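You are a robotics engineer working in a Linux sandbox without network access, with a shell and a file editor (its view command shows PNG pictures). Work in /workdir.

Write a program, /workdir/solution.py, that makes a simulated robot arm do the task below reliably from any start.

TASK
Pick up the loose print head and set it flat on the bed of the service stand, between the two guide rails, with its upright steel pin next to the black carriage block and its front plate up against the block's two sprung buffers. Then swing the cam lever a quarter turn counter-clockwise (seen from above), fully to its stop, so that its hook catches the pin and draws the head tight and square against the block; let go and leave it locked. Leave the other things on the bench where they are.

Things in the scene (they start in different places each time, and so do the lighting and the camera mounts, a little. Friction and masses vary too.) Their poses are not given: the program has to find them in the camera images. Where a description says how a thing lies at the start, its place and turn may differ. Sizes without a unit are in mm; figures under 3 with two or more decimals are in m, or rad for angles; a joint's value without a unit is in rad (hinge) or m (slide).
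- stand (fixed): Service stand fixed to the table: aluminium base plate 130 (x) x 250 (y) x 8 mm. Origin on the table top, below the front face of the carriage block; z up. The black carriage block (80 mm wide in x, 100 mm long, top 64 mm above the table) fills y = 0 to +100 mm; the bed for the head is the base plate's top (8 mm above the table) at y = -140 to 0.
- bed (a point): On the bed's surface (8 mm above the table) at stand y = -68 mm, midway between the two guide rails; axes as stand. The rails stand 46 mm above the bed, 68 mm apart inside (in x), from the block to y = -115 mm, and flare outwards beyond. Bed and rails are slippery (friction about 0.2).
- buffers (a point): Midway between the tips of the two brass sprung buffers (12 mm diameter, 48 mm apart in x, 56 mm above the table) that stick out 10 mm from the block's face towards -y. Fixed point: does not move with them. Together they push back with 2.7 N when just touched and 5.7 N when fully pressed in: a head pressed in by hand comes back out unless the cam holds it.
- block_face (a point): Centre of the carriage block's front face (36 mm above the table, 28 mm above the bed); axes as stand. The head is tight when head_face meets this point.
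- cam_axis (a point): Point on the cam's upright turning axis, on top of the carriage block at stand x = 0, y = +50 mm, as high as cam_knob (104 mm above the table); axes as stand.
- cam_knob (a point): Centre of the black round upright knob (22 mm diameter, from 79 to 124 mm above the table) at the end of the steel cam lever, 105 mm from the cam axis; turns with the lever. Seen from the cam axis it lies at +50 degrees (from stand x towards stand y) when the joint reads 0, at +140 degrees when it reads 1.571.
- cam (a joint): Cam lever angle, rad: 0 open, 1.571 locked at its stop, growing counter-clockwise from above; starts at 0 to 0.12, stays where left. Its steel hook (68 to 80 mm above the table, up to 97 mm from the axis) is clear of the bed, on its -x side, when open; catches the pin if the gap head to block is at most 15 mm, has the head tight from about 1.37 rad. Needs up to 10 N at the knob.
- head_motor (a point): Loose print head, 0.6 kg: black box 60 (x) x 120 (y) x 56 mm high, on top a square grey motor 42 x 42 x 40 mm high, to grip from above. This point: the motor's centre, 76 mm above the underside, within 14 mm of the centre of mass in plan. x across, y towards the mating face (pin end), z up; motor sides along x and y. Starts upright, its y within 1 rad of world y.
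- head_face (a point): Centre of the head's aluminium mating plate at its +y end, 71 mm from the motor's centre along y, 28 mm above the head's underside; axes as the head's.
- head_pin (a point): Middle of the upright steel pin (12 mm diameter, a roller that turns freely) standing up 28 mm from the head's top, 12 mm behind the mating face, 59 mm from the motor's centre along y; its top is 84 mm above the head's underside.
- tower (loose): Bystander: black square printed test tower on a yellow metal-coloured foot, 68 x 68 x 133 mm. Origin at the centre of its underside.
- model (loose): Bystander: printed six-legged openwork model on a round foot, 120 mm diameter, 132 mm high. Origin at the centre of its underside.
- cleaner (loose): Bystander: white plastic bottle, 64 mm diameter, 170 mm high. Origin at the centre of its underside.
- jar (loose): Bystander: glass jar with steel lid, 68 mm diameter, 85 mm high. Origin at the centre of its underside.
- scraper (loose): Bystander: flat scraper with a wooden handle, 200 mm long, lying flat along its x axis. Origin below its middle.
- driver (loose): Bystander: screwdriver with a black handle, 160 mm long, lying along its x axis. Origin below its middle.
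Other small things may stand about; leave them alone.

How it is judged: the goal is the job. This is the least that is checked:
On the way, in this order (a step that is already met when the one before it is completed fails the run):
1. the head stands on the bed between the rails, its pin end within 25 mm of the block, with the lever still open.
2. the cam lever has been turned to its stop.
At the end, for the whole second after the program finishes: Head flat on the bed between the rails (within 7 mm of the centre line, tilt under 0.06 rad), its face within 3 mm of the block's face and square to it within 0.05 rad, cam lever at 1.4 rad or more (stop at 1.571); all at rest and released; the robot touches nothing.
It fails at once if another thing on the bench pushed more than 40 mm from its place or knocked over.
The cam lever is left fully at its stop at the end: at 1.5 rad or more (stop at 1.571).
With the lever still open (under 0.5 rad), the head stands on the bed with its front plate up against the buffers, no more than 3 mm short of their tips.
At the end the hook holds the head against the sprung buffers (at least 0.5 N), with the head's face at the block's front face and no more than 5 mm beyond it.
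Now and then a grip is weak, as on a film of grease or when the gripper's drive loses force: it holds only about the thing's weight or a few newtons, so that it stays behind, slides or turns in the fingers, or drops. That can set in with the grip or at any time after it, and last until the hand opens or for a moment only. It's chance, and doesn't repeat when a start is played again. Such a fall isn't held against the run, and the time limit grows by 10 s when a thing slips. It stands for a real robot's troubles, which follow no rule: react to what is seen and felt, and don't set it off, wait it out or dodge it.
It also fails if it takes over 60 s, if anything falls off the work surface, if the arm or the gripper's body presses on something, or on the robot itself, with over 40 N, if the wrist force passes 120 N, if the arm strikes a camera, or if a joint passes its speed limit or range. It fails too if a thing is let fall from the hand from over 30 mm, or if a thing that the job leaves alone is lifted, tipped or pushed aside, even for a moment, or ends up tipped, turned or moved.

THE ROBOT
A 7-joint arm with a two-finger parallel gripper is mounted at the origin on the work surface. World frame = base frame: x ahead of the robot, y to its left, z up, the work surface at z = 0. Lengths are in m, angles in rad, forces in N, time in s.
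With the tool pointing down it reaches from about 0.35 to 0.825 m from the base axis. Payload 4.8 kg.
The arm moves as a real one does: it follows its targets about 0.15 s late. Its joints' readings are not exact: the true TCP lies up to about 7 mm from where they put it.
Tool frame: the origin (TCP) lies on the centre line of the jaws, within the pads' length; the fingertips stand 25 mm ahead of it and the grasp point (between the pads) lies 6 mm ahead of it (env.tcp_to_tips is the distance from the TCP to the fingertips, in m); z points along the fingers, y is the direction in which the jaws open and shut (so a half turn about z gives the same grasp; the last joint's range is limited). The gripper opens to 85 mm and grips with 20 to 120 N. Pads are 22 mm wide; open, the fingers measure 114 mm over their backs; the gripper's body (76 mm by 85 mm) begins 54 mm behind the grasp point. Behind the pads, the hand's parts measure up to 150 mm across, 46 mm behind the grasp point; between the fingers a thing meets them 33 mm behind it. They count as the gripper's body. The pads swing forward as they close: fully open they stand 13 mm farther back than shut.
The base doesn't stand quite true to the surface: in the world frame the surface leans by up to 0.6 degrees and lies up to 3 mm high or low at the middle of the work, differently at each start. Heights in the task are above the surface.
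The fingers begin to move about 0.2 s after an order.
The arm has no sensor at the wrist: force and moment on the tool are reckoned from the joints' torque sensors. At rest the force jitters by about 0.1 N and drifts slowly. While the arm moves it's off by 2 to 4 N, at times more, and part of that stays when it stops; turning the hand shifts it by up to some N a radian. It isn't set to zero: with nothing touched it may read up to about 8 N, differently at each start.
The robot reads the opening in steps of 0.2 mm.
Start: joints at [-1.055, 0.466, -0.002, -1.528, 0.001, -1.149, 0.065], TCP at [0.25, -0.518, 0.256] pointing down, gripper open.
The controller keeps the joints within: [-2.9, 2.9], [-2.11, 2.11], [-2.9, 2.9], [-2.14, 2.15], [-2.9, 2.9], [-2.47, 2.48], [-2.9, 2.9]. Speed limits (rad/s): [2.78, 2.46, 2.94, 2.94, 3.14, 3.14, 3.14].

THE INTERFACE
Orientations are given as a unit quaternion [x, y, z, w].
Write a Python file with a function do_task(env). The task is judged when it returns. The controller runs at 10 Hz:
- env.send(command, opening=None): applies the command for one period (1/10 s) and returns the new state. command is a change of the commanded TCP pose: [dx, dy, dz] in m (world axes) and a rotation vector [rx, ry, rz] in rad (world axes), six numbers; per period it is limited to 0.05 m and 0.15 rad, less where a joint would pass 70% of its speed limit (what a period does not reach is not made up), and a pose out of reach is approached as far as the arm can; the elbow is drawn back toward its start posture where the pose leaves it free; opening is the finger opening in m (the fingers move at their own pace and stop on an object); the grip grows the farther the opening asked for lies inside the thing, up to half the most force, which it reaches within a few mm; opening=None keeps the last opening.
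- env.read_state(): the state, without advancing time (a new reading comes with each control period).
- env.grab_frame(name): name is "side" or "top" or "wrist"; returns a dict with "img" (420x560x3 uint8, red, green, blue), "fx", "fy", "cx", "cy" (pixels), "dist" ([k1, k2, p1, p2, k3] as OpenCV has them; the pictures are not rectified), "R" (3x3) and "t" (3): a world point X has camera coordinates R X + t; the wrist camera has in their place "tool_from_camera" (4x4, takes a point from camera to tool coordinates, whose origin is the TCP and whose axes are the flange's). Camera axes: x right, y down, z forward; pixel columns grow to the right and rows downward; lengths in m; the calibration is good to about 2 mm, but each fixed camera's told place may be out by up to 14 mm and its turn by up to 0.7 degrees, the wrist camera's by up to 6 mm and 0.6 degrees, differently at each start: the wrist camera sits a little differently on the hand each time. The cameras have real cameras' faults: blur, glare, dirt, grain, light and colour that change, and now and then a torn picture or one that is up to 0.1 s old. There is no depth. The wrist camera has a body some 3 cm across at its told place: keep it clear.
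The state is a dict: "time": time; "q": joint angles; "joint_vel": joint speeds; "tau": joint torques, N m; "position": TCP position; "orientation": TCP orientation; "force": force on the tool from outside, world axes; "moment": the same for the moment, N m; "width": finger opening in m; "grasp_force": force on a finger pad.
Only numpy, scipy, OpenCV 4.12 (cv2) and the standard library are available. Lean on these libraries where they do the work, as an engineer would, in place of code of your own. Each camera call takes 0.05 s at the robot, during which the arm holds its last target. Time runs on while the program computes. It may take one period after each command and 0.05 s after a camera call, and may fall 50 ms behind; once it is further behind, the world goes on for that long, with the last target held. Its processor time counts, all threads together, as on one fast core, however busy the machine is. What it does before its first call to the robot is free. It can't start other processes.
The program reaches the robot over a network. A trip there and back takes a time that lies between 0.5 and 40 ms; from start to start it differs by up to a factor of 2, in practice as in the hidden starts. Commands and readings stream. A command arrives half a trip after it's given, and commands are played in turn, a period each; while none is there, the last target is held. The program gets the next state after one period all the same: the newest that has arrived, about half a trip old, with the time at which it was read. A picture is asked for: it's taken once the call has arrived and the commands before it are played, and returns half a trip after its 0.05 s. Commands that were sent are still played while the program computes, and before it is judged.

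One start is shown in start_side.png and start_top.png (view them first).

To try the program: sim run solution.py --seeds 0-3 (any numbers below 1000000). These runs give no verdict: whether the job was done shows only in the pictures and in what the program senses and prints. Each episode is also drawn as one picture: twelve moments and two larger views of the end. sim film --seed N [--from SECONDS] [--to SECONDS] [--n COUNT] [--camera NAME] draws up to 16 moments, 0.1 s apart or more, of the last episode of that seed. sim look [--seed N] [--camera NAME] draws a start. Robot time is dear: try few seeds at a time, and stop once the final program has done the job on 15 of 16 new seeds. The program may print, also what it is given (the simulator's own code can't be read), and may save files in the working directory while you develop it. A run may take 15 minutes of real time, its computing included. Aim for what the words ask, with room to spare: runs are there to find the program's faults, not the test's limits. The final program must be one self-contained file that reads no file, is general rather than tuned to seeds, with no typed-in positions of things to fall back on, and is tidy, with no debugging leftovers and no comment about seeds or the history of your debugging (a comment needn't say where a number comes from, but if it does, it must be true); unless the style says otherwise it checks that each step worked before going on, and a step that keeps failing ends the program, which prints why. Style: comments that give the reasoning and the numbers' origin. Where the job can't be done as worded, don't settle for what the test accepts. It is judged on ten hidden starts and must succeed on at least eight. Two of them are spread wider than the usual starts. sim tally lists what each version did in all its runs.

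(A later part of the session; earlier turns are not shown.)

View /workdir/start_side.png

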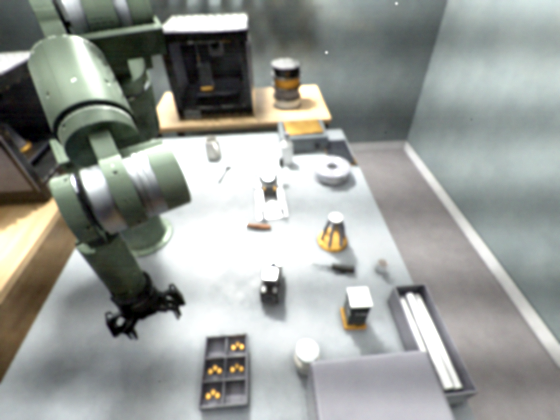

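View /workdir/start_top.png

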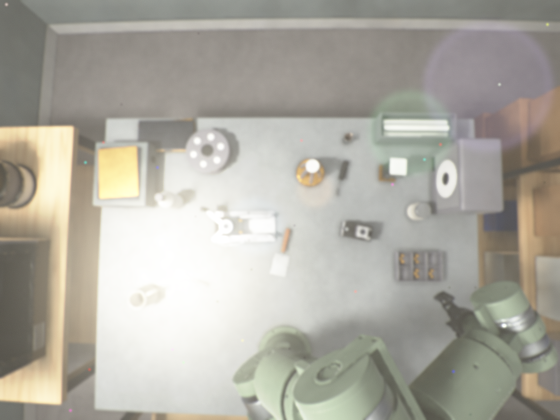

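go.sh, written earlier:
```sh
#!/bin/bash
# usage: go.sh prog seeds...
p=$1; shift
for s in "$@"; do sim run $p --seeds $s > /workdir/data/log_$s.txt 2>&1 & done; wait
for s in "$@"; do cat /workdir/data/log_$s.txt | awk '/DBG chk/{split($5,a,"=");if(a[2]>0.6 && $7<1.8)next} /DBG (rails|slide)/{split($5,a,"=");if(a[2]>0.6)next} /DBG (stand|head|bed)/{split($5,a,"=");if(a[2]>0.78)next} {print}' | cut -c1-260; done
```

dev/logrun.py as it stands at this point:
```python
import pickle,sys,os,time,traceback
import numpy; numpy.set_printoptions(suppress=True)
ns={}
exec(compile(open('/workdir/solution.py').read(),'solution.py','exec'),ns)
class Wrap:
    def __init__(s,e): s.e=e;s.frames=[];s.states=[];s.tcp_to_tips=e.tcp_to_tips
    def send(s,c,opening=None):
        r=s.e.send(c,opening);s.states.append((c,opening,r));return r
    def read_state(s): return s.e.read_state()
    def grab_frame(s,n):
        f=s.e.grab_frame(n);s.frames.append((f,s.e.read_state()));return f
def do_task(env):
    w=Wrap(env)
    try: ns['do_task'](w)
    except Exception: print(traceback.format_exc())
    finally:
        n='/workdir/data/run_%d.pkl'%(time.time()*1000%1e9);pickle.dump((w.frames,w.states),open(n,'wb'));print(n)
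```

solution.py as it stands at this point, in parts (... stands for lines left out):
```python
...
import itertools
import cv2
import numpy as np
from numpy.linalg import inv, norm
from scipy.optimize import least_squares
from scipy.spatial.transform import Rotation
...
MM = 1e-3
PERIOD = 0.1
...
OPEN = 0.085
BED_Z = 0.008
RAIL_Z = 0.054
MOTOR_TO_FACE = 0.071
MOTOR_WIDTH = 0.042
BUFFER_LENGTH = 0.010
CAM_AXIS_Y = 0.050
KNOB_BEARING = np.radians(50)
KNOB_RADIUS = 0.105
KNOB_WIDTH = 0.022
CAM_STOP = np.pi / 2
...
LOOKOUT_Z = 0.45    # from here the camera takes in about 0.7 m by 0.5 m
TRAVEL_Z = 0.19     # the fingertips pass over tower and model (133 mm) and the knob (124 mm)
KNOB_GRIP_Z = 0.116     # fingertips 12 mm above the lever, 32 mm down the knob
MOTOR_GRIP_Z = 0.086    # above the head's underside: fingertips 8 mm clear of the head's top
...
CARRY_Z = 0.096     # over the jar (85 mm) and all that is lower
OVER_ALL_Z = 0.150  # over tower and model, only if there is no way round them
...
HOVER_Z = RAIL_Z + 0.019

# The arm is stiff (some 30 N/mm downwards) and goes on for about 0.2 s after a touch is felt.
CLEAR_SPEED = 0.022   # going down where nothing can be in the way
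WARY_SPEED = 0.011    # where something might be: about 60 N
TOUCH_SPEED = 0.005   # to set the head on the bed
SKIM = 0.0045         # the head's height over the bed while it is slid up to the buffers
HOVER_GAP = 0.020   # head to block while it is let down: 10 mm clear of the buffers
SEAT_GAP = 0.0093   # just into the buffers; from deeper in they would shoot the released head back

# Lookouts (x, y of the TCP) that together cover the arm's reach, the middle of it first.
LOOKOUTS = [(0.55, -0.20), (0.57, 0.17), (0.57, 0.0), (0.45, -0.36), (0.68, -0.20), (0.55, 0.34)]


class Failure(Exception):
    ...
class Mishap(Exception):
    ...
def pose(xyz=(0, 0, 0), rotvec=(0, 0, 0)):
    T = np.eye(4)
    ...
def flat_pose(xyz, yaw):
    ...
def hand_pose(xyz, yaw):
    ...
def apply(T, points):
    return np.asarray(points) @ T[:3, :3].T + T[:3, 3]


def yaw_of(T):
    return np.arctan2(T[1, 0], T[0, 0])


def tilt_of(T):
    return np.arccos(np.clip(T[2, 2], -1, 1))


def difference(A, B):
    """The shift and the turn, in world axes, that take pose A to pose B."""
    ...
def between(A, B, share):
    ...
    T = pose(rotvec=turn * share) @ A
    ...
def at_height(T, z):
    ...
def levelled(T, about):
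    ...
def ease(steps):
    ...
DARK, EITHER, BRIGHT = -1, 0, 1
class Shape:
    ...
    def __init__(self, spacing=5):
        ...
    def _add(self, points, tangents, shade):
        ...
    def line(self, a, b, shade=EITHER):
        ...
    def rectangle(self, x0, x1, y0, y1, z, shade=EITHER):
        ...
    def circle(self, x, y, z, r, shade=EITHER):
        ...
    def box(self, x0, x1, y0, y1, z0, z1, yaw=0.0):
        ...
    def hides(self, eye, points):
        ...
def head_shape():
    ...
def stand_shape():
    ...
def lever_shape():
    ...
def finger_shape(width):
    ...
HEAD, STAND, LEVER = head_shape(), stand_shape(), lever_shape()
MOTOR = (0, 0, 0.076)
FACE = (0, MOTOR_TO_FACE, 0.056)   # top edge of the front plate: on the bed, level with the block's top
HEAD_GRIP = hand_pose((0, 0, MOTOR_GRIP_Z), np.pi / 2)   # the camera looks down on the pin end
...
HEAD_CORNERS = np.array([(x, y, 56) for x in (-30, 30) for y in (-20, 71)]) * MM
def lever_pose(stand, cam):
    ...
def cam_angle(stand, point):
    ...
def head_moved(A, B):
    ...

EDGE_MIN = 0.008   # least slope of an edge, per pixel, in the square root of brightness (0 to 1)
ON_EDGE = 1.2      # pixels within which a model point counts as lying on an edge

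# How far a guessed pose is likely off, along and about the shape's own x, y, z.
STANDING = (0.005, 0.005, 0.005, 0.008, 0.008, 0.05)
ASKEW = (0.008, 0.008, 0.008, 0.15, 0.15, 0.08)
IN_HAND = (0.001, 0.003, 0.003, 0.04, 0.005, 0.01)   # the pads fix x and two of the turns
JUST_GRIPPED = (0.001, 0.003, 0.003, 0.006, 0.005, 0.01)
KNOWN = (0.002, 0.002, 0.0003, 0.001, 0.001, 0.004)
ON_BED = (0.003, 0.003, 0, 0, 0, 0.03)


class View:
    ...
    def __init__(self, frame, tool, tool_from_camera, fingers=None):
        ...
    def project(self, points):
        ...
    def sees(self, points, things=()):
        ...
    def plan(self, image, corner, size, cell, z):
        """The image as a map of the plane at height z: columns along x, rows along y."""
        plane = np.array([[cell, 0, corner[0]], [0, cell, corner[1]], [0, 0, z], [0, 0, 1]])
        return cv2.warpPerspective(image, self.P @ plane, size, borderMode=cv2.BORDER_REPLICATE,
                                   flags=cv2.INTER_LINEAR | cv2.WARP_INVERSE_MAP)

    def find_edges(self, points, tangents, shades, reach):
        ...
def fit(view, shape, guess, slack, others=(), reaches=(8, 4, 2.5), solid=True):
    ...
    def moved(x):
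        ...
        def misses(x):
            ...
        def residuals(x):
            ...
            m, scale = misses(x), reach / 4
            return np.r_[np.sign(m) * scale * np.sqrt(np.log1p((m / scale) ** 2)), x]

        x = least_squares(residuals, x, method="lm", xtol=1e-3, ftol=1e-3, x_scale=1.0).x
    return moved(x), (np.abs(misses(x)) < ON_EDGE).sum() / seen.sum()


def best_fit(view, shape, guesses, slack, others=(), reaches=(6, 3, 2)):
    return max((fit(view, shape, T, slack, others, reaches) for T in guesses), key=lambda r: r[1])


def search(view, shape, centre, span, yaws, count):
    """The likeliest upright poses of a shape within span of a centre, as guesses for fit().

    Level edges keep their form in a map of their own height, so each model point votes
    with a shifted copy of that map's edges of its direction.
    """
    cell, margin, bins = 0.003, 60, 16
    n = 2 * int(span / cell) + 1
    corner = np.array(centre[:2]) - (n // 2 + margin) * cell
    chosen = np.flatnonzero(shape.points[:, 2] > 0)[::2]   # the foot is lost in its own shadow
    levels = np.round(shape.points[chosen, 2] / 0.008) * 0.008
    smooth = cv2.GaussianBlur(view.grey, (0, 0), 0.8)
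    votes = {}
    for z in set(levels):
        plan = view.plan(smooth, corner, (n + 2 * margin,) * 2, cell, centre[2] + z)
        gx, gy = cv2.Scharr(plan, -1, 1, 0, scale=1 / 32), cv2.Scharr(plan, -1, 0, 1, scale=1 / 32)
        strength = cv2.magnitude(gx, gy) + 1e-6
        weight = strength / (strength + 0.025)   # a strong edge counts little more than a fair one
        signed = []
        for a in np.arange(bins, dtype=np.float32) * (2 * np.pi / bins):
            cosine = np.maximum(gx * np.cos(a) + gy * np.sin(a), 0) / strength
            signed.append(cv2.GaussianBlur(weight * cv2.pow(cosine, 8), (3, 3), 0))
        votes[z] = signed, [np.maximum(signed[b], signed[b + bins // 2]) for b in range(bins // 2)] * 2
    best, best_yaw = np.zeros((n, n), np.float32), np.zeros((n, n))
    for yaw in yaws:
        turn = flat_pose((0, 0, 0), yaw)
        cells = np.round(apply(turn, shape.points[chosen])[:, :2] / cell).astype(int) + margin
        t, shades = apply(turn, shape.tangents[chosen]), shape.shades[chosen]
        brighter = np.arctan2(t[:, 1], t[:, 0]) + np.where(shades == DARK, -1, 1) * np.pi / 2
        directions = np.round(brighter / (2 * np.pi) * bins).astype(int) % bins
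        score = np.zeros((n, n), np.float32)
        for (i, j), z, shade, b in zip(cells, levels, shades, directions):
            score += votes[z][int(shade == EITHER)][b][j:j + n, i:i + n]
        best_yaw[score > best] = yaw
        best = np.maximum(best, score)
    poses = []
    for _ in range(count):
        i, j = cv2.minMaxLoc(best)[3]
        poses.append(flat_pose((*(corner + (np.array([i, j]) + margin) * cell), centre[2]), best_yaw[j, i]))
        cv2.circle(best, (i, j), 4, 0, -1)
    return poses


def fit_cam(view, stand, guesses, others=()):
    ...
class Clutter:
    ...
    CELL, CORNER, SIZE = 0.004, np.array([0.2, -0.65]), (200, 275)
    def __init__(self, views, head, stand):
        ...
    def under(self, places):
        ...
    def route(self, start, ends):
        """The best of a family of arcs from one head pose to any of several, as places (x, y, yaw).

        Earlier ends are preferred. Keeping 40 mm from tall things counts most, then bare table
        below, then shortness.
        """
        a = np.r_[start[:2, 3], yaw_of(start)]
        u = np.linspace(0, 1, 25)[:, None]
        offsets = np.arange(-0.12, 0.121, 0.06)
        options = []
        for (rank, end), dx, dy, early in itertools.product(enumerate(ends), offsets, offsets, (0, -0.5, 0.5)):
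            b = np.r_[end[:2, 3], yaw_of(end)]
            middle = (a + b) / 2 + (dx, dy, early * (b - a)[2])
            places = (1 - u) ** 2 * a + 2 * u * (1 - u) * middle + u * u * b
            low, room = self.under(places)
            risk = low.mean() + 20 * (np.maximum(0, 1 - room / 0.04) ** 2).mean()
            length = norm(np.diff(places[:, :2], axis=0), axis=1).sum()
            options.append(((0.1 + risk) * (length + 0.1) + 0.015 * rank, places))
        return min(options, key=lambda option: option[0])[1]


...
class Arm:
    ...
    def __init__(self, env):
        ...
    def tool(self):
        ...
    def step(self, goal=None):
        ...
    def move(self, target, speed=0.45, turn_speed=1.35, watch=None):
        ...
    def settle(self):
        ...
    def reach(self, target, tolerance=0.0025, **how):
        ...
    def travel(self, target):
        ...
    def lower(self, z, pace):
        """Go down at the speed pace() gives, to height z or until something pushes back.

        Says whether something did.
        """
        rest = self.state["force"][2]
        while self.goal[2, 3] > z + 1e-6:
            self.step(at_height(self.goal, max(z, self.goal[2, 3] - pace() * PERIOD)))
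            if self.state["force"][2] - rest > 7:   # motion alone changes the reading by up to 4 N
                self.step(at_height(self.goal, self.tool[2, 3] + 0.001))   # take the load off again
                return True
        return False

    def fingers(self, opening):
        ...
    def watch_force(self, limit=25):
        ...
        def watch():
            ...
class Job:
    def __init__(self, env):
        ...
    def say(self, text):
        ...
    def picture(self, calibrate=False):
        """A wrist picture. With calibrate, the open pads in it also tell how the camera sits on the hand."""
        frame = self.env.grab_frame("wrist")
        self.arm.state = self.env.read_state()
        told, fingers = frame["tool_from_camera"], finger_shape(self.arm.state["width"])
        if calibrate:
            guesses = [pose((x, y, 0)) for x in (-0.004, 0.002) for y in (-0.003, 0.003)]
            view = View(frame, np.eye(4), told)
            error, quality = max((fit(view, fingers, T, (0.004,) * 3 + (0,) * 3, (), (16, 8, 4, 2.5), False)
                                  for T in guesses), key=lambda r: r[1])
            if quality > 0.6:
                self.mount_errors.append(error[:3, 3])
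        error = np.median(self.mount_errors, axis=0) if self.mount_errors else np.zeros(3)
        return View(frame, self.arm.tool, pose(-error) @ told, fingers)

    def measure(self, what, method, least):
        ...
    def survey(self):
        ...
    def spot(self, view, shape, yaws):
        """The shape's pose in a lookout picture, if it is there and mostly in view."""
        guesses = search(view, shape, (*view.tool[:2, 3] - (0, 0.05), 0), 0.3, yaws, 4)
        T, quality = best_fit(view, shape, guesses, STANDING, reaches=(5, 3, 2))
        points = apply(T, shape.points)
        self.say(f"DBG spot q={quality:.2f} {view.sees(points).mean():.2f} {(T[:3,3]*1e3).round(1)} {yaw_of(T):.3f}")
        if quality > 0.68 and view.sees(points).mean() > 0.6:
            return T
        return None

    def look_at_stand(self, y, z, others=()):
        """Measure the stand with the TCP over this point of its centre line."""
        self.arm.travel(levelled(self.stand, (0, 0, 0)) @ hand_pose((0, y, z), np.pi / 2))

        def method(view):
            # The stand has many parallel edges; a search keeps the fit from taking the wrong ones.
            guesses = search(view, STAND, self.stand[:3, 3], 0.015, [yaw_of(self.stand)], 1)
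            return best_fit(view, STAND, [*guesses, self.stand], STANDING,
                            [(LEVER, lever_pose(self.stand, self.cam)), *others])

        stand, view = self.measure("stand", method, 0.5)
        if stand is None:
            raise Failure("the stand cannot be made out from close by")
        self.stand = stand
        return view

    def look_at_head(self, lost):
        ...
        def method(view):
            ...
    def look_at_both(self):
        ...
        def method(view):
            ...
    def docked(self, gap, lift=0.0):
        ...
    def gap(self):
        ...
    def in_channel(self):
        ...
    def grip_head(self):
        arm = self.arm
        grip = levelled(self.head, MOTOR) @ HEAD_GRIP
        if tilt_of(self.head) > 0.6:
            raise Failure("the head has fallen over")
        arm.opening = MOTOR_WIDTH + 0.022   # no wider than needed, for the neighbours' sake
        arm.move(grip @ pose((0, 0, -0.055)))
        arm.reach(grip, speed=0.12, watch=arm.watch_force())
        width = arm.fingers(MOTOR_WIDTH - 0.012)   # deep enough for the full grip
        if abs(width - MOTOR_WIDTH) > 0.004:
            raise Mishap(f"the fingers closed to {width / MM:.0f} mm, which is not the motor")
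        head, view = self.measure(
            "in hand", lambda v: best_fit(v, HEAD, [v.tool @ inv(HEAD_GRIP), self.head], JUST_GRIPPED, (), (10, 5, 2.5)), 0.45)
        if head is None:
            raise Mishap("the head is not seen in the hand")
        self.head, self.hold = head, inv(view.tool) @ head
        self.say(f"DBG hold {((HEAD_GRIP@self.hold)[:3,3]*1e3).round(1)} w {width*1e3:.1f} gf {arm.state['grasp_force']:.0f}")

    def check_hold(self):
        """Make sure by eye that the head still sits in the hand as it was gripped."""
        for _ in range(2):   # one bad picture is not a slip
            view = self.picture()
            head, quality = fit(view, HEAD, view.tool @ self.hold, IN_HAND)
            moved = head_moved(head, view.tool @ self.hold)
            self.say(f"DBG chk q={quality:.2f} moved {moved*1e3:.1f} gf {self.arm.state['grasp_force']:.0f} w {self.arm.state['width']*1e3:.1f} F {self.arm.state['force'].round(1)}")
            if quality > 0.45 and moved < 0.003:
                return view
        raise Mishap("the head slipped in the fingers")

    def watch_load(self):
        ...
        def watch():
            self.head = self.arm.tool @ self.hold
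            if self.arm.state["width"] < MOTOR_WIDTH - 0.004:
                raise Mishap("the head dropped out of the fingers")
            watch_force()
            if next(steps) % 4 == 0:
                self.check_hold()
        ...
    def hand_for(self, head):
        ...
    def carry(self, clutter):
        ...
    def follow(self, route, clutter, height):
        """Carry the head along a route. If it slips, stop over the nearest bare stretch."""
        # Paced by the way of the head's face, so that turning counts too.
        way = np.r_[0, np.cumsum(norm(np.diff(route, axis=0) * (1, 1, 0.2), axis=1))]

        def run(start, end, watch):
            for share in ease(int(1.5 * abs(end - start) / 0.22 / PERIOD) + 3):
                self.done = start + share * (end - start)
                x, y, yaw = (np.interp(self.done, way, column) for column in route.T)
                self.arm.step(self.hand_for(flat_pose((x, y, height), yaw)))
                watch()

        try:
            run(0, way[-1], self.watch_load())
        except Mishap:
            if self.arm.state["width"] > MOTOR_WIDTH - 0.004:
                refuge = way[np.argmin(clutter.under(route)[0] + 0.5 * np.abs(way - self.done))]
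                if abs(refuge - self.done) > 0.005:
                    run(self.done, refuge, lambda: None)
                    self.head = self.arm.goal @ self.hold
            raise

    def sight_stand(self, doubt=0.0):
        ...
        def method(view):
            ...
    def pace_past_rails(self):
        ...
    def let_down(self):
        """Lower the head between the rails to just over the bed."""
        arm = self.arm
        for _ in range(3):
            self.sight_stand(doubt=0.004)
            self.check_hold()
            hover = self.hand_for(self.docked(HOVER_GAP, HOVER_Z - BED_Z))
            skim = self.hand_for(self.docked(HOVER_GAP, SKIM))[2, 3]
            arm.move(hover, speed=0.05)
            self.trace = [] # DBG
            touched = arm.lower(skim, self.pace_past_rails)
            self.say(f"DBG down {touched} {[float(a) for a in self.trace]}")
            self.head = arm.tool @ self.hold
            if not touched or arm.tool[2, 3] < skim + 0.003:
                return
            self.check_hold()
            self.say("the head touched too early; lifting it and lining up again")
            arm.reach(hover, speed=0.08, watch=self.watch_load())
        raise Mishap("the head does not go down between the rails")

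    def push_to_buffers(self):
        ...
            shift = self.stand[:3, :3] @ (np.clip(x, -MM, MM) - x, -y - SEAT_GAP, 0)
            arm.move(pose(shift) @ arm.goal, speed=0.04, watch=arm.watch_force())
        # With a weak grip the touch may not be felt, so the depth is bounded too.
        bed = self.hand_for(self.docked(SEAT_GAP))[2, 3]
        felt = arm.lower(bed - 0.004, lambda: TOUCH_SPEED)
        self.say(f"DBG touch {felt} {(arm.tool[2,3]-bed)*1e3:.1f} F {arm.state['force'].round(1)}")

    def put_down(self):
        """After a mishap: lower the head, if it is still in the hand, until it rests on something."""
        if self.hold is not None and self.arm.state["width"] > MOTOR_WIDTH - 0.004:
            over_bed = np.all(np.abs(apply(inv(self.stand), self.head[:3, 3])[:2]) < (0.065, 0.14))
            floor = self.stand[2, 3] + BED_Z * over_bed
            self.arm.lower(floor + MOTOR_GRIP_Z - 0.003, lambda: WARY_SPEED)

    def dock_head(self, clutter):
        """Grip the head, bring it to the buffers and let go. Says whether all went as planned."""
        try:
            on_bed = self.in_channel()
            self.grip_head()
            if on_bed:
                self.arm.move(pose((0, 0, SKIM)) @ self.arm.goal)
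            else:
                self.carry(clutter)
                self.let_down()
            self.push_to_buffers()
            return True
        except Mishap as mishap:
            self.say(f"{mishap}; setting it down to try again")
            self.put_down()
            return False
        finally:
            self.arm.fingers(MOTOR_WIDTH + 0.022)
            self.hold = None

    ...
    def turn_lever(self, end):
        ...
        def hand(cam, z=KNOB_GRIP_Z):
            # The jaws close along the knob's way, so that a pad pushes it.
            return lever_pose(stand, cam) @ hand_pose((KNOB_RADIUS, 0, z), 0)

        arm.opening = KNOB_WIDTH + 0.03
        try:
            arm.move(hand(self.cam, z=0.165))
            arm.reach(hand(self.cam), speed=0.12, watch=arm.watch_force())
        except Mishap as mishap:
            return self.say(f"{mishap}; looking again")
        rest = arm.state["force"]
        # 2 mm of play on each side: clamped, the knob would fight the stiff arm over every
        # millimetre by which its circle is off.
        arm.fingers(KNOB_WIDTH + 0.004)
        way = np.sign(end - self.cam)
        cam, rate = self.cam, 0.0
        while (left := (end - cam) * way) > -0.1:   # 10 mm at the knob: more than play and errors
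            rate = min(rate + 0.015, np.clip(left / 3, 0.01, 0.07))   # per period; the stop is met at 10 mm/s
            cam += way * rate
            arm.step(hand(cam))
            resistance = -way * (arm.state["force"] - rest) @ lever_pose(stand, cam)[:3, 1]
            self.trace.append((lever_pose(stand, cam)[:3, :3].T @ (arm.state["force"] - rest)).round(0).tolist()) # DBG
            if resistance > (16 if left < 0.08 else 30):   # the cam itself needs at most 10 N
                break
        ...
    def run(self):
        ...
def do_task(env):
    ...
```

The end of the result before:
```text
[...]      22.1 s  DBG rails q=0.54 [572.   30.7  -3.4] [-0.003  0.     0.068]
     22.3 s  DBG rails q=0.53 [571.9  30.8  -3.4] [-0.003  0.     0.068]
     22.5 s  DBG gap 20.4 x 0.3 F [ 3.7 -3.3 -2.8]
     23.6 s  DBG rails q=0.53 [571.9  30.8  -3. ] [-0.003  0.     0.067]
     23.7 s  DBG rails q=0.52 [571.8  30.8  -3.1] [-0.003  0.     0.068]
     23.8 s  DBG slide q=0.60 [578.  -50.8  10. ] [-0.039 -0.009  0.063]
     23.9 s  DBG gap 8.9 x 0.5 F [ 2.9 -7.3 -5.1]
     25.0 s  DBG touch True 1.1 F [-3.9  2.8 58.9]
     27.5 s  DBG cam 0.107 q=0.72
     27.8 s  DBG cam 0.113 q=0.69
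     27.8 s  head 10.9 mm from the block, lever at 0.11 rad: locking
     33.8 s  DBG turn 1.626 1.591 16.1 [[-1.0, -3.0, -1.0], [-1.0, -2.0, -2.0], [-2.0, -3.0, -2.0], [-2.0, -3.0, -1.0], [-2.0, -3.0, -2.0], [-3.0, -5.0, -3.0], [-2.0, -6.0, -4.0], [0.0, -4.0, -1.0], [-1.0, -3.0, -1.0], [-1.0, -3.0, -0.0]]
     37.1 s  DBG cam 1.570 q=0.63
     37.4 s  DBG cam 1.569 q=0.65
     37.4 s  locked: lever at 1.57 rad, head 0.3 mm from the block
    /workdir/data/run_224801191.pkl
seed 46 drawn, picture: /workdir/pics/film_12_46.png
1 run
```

```bash
cd /workdir; python3 - <<'E'
s=open('solution.py').read()
def rep(a,b):
    global s
    assert s.count(a)==1,(s.count(a),a)
    s=s.replace(a,b)
def block(a,b,new):
    global s
    i=s.index(a);j=s.index(b,i);s=s[:i]+new+s[j:]
rep("SEAT_GAP = 0.0093","SEAT_GAP = 0.009 ")
# search: nothing outside the picture votes
rep('''        return cv2.warpPerspective(image, self.P @ plane, size, borderMode=cv2.BORDER_REPLICATE,
                                   flags=cv2.INTER_LINEAR | cv2.WARP_INVERSE_MAP)''','''        return cv2.warpPerspective(image, self.P @ plane, size, flags=cv2.INTER_LINEAR | cv2.WARP_INVERSE_MAP)''')
rep('''    votes = {}
    for z in set(levels):
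        plan = view.plan(smooth, corner, (n + 2 * margin,) * 2, cell, centre[2] + z)
''','''    inside = np.pad(np.ones_like(smooth[8:-8, 8:-8]), 8)   # the picture's rim is no edge
    votes = {}
    for z in set(levels):
        plan, valid = (view.plan(a, corner, (n + 2 * margin,) * 2, cell, centre[2] + z) for a in (smooth, inside))
''')
rep("weight = strength / (strength + 0.025)   #","weight = valid * strength / (strength + 0.025)   #")
rep('''    """The likeliest upright poses of a shape within span of a centre, as guesses for fit().
''','''    """The likeliest upright poses of a shape within span of a centre and mostly in view, as guesses for fit().
''')
rep('''        cv2.circle(best, (i, j), 4, 0, -1)
    return poses
''','''        cv2.circle(best, (i, j), 4, 0, -1)
    return [T for T in poses if view.sees(apply(T, shape.points)).mean() > 0.55]
''')
rep('''    return max((fit(view, shape, T, slack, others, reaches) for T in guesses), key=lambda r: r[1])
''','''    fits = [fit(view, shape, T, slack, others, reaches, solid) for T in guesses]
    return max(fits, key=lambda result: result[1], default=(None, 0.0))
''')
rep("others=(), reaches=(6, 3, 2)):","others=(), reaches=(6, 3, 2), solid=True):")
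block("            error, quality = max(","            if quality > 0.6:","            error, quality = best_fit(view, fingers, guesses, SHIFTED, (), (16, 8, 4, 2.5), solid=False)\n")
rep("KNOWN = (","SHIFTED = (0.004, 0.004, 0.004, 0, 0, 0)\nKNOWN = (")
block("        points = apply(T, shape.points)\n        self.say","    def look_at_stand",'''        self.say(f"DBG spot q={quality:.2f} {T is not None and (T[:3,3]*1e3).round(1)}")
        return T if quality > 0.68 else None   # the right thing scores 0.75 or more, others mostly under 0.6

''')
rep("0.04, 0.005, 0.01)   #","0.025, 0.005, 0.01)   #")
rep("for _ in range(2):   # one bad picture is not a slip","for _ in range(3):   # a bad picture is not a slip")
rep("quality > 0.45 and moved < 0.003","quality > 0.38 and moved < 0.003")
rep('''which is not the motor")
''','''which is not the motor")
        if arm.state["grasp_force"] < 40:   # a sound grip has 60 N
            raise Mishap("the grip feels weak")
''')
rep('''        """Go down at the speed pace() gives, to height z or until something pushes back.

        Says whether something did.
        """
        rest = self.state["force"][2]
        while self.goal[2, 3] > z + 1e-6:
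''','''        """Lower the load at the speed pace() gives, to height z or until something pushes back.

        Says whether something did. Stops too if the fingers close further: the load is gone.
        """
        rest, width = self.state["force"][2], self.state["width"]
        while self.goal[2, 3] > z + 1e-6 and self.state["width"] > width - 0.004:
''')
block("    def put_down","    def dock_head",'''    def put_down(self, clutter):
        """After a mishap: lower the head, if it is still in the hand, until it rests on something."""
        arm = self.arm
        if self.hold is None or not self.holding():
            return
        over_bed = np.all(np.abs(apply(inv(self.stand), self.head[:3, 3])[:2]) < (0.065, 0.14))
        resting = self.stand[2, 3] + BED_Z * over_bed + MOTOR_GRIP_Z
        # Slid to the pads' ends and hanging askew, the head reaches some 55 mm lower than it did.
        bare = clutter.under(np.array([place_of(self.head)]))[0][0] < 0.03
        if bare and not over_bed and arm.goal[2, 3] > resting + 0.06:
            arm.move(at_height(arm.goal, resting + 0.06), speed=0.1)
        arm.lower(resting - 0.003, lambda: WARY_SPEED)

''')
rep("self.put_down()","self.put_down(clutter)")
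rep("    def check_hold(self):",'''    def holding(self):
        return self.arm.state["width"] > MOTOR_WIDTH - 0.004

    def check_hold(self):''')
rep('if self.arm.state["width"] < MOTOR_WIDTH - 0.004:','if not self.holding():')
rep('            if self.arm.state["width"] > MOTOR_WIDTH - 0.004:','            if self.holding():')
rep("def tilt_of(T):","def place_of(T):\n    return np.r_[T[:2, 3], yaw_of(T)]\n\n\ndef tilt_of(T):")
rep("a = np.r_[start[:2, 3], yaw_of(start)]","a = place_of(start)");rep("b = np.r_[end[:2, 3], yaw_of(end)]","b = place_of(end)")
rep("""            if resistance > (16 if left < 0.08 else 30):   # the cam itself needs at most 10 N
""","""            # The cam itself needs at most 10 N, less near the stop; the reading drifts by some 5 N.
            near_stop = (end - cam_angle(stand, arm.state["position"])) * way < 0.03
            if resistance > (16 if near_stop else 30):
""")
rep("""            if not touched or arm.tool[2, 3] < skim + 0.003:
""","""            if not self.holding():
                raise Mishap("the head dropped out of the fingers")
            if not touched or arm.tool[2, 3] < skim + 0.003:
""")
open('solution.py','w').write(s)
E
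for y in 165 135; do python3 - $y <<'E'
import sys
y=sys.argv[1]
s=open('/workdir/dev/logrun.py').read()
s=s.replace("class Wrap",f'''J=ns['Job'];old=J.watch_load;fired=[]
def wl(self):
    w=old(self)
    def f():
        w()
        p=ns['apply'](ns['inv'](self.stand),self.head[:3,3])
        if not fired and p[1]>-0.{y} and abs(p[0])<.01:
            fired.append(1);raise ns['Mishap']('FORCED at %s'%p)
    return f
J.watch_load=wl
class Wrap''')
open(f'/workdir/dev/force{y}.py','w').write(s)
E
done
dev/go.sh dev/force165.py 24 & dev/go.sh dev/force135.py 31 > /tmp/o2; wait; cat /tmp/o2
```

```text
seed 24: stopped at 70.00 s: out of time (70.0 s, 1.42 s of it while the program computed)
  peaks (forces smoothed over 0.04 s; joint_speed as a share of its limit): {'wrist_N': 70.67, 'joint_speed': 0.42}
  printed:
      3.8 s  DBG spot q=0.97 [ 557.5 -286.2   -1.6]
      3.8 s  DBG spot q=0.24 [ 801.1 -328.9    0.7]
      6.5 s  DBG spot q=0.90 [476.  140.2  -3.4]
      6.5 s  DBG mount [[3.4, -3.4, 0.8], [3.3, -3.3, 0.8], [3.3, -3.3, 0.9]]
     13.7 s  DBG in hand q=0.92 [ 557.3 -288.2   -3.3] [ 0.007 -0.005  0.432]
     13.8 s  DBG in hand q=0.90 [ 556.8 -288.3   -3.3] [ 0.004 -0.001  0.429]
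     13.8 s  DBG hold [ 0.4 -0.4 -1.1] w 41.4 gf 60
     13.8 s  DBG route [[0.557, -0.288, 0.431], [0.467, -0.27, 0.368], [0.431, -0.199, 0.178], [0.447, -0.075, -0.139]] [[0.07, 0.36, 0.33, 0.27, 0.2, 0.04, 0.02, 0.29, 0.71], [0.09, 0.13, 0.12, 0.12, 0.1, 0.07, 0.04, 0.01, 0.0]] h 0.147
     15.3 s  DBG chk q=0.85 moved 7.4 gf 75 w 41.1 F [ 4.5 -0.5 -5.3]
     15.3 s  DBG chk q=0.83 moved 7.4 gf 75 w 41.1 F [ 3.6 -1.2 -5. ]
     15.4 s  DBG chk q=0.88 moved 7.5 gf 75 w 41.1 F [ 3.8 -1.6 -4.9]
     15.4 s  the head slipped in the fingers; setting it down to try again
     30.9 s  DBG in hand q=0.89 [ 557.5 -289.7   -3.4] [ 0.008 -0.005  0.439]
     31.1 s  DBG in hand q=0.89 [ 557.4 -289.7   -3.4] [ 0.008 -0.005  0.438]
     31.1 s  DBG hold [ 0.5  0.6 -1.4] w 41.4 gf 60
     31.1 s  DBG route [[0.557, -0.29, 0.438], [0.467, -0.271, 0.374], [0.431, -0.2, 0.182], [0.447, -0.075, -0.139]] [[0.02, 0.36, 0.31, 0.27, 0.2, 0.04, 0.0, 0.29, 0.71], [0.09, 0.13, 0.13, 0.12, 0.1, 0.08, 0.04, 0.01, 0.0]] h 0.147
     37.0 s  FORCED at [-0.00065971 -0.15240799  0.15023066]; setting it down to try again
     56.7 s  DBG in hand q=0.74 [458.7  11.1   6.2] [ 0.01  -0.001 -0.149]
     56.9 s  DBG in hand q=0.76 [458.7  11.    6.2] [ 0.01  -0.002 -0.148]
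     56.9 s  DBG hold [-0.2  0.4 -0.8] w 41.4 gf 58
     57.7 s  DBG rails q=0.52 [479.2 138.7  -2.4] [ 0.004 -0.004 -0.141]
     57.9 s  DBG gap 58.1 x -1.2 F [ 1.9 -3.  -6.2]
     60.2 s  DBG rails q=0.51 [478.3 139.6  -2. ] [ 0.004 -0.004 -0.141]
     60.4 s  DBG rails q=0.51 [478.3 139.6  -2. ] [ 0.004 -0.004 -0.141]
     60.6 s  DBG gap 10.3 x -0.7 F [ 2.4 -6.5 -5. ]
     61.4 s  DBG slide q=0.59 [465.5  61.7  10.2] [ 0.012  0.006 -0.147]
     61.5 s  DBG gap 8.3 x -0.4 F [ 2.9 -7.  -5.3]
     62.4 s  DBG slide q=0.60 [465.1  62.1  10.3] [ 0.016  0.008 -0.145]
     62.4 s  DBG gap 8.3 x -0.6 F [ 2.8 -6.9 -5.4]
     63.5 s  DBG touch True -0.7 F [-2.9 -0.9 29.3]
     66.1 s  DBG cam 0.088 q=0.61
     66.4 s  DBG cam 0.094 q=0.56
     66.4 s  head 10.6 mm from the block, lever at 0.09 rad: locking
    /workdir/data/run_224994530.pkl
seed 24 drawn, picture: /workdir/pics/film_16_24.png
1 run
seed 31: ran (60.65 s, 1.98 s of it while the program computed)
  peaks (forces smoothed over 0.04 s; joint_speed as a share of its limit): {'wrist_N': 43.29, 'joint_speed': 0.47}
  printed:
      3.9 s  DBG spot q=0.88 [ 530.3 -425.4   -5.2]
      3.9 s  DBG spot q=0.38 [ 424.7 -505.2    3.5]
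      6.5 s  DBG spot q=0.93 [527.1  60.3  -3.6]
      6.5 s  DBG mount [[2.2, 5.2, -1.6], [2.3, 5.4, -1.7], [2.3, 5.3, -1.6]]
     14.0 s  DBG in hand q=0.81 [ 530.3 -423.7   -2.1] [-0.007 -0.02   0.833]
     14.2 s  DBG in hand q=0.82 [ 530.3 -423.7   -2. ] [-0.006 -0.02   0.831]
     14.2 s  DBG hold [ 1.4  0.4 -0.8] w 41.4 gf 61
     14.2 s  DBG route [[0.53, -0.424, 0.832], [0.501, -0.388, 0.738], [0.498, -0.298, 0.456], [0.522, -0.156, -0.014]] [[0.0, 0.0, 0.0, 0.04, 0.31, 0.33, 0.18, 0.2, 0.36], [0.12, 0.13, 0.14, 0.14, 0.13, 0.12, 0.12, 0.14, 0.11]] h 0.094
     14.7 s  DBG chk q=0.83 moved 5.1 gf 70 w 41.1 F [-6.2 -4.3 -7.8]
     14.8 s  DBG chk q=0.81 moved 5.1 gf 70 w 41.1 F [-6.  -3.6 -7.5]
     14.8 s  DBG chk q=0.81 moved 5.1 gf 70 w 41.1 F [-6.1 -4.5 -7.1]
     14.8 s  the head slipped in the fingers; setting it down to try again
     22.9 s  DBG in hand q=0.81 [ 531.1 -424.5   -2.1] [-0.005 -0.023  0.826]
     23.1 s  DBG in hand q=0.82 [ 531.1 -424.6   -2.1] [-0.005 -0.023  0.826]
     23.1 s  DBG hold [ 1.6 -0.2 -0.7] w 41.4 gf 60
     23.1 s  DBG route [[0.531, -0.425, 0.826], [0.475, -0.388, 0.359], [0.472, -0.299, 0.079], [0.522, -0.156, -0.014]] [[0.0, 0.0, 0.0, 0.09, 0.2, 0.24, 0.2, 0.22, 0.36], [0.12, 0.15, 0.17, 0.18, 0.17, 0.16, 0.15, 0.16, 0.11]] h 0.094
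     29.0 s  FORCED at [ 0.00133721 -0.11546324  0.07880586]; setting it down to try again
     37.6 s  DBG head q=0.76 [522.5 -42.3   6.8] [ 0.001  0.005 -0.026]
     41.2 s  DBG in hand q=0.72 [523.1 -41.6   7.1] [ 0.004 -0.004 -0.021]
     41.3 s  DBG in hand q=0.73 [523.1 -41.6   7. ] [ 0.004 -0.004 -0.022]
     41.3 s  DBG hold [ 0.   0.1 -2. ] w 41.4 gf 60
     42.5 s  DBG gap 31.7 x -0.4 F [-8.6 -4.4 -6.5]
     44.1 s  DBG gap 10.3 x 1.5 F [-7.5 -9.7 -6.2]
     45.1 s  DBG gap 8.5 x -0.5 F [-7.8 -9.  -5.5]
     46.2 s  DBG touch True -2.0 F [-13.4  -0.6  46.6]
     48.7 s  DBG cam 0.073 q=0.78
     48.9 s  DBG cam 0.081 q=0.80
     48.9 s  head 10.1 mm from the block, lever at 0.08 rad: locking
     55.4 s  DBG turn 1.650 1.610 17.9 [[0.0, -3.0, -0.0], [0.0, -3.0, 0.0], [-1.0, -3.0, -0.0], [-0.0, -4.0, 1.0], [-1.0, -4.0, -1.0], [-0.0, -7.0, -4.0], [-3.0, -2.0, 1.0], [-2.0, -1.0, 2.0], [-4.0, -1.0, 2.0], [-4.0, -7.0, 2.0]]
     58.9 s  DBG cam 1.572 q=0.85
     59.1 s  DBG cam 1.572 q=0.76
     59.1 s  locked: lever at 1.57 rad, head 0.1 mm from the block
    /workdir/data/run_224986561.pkl
seed 31 drawn, picture: /workdir/pics/film_17_31.png
1 run
```

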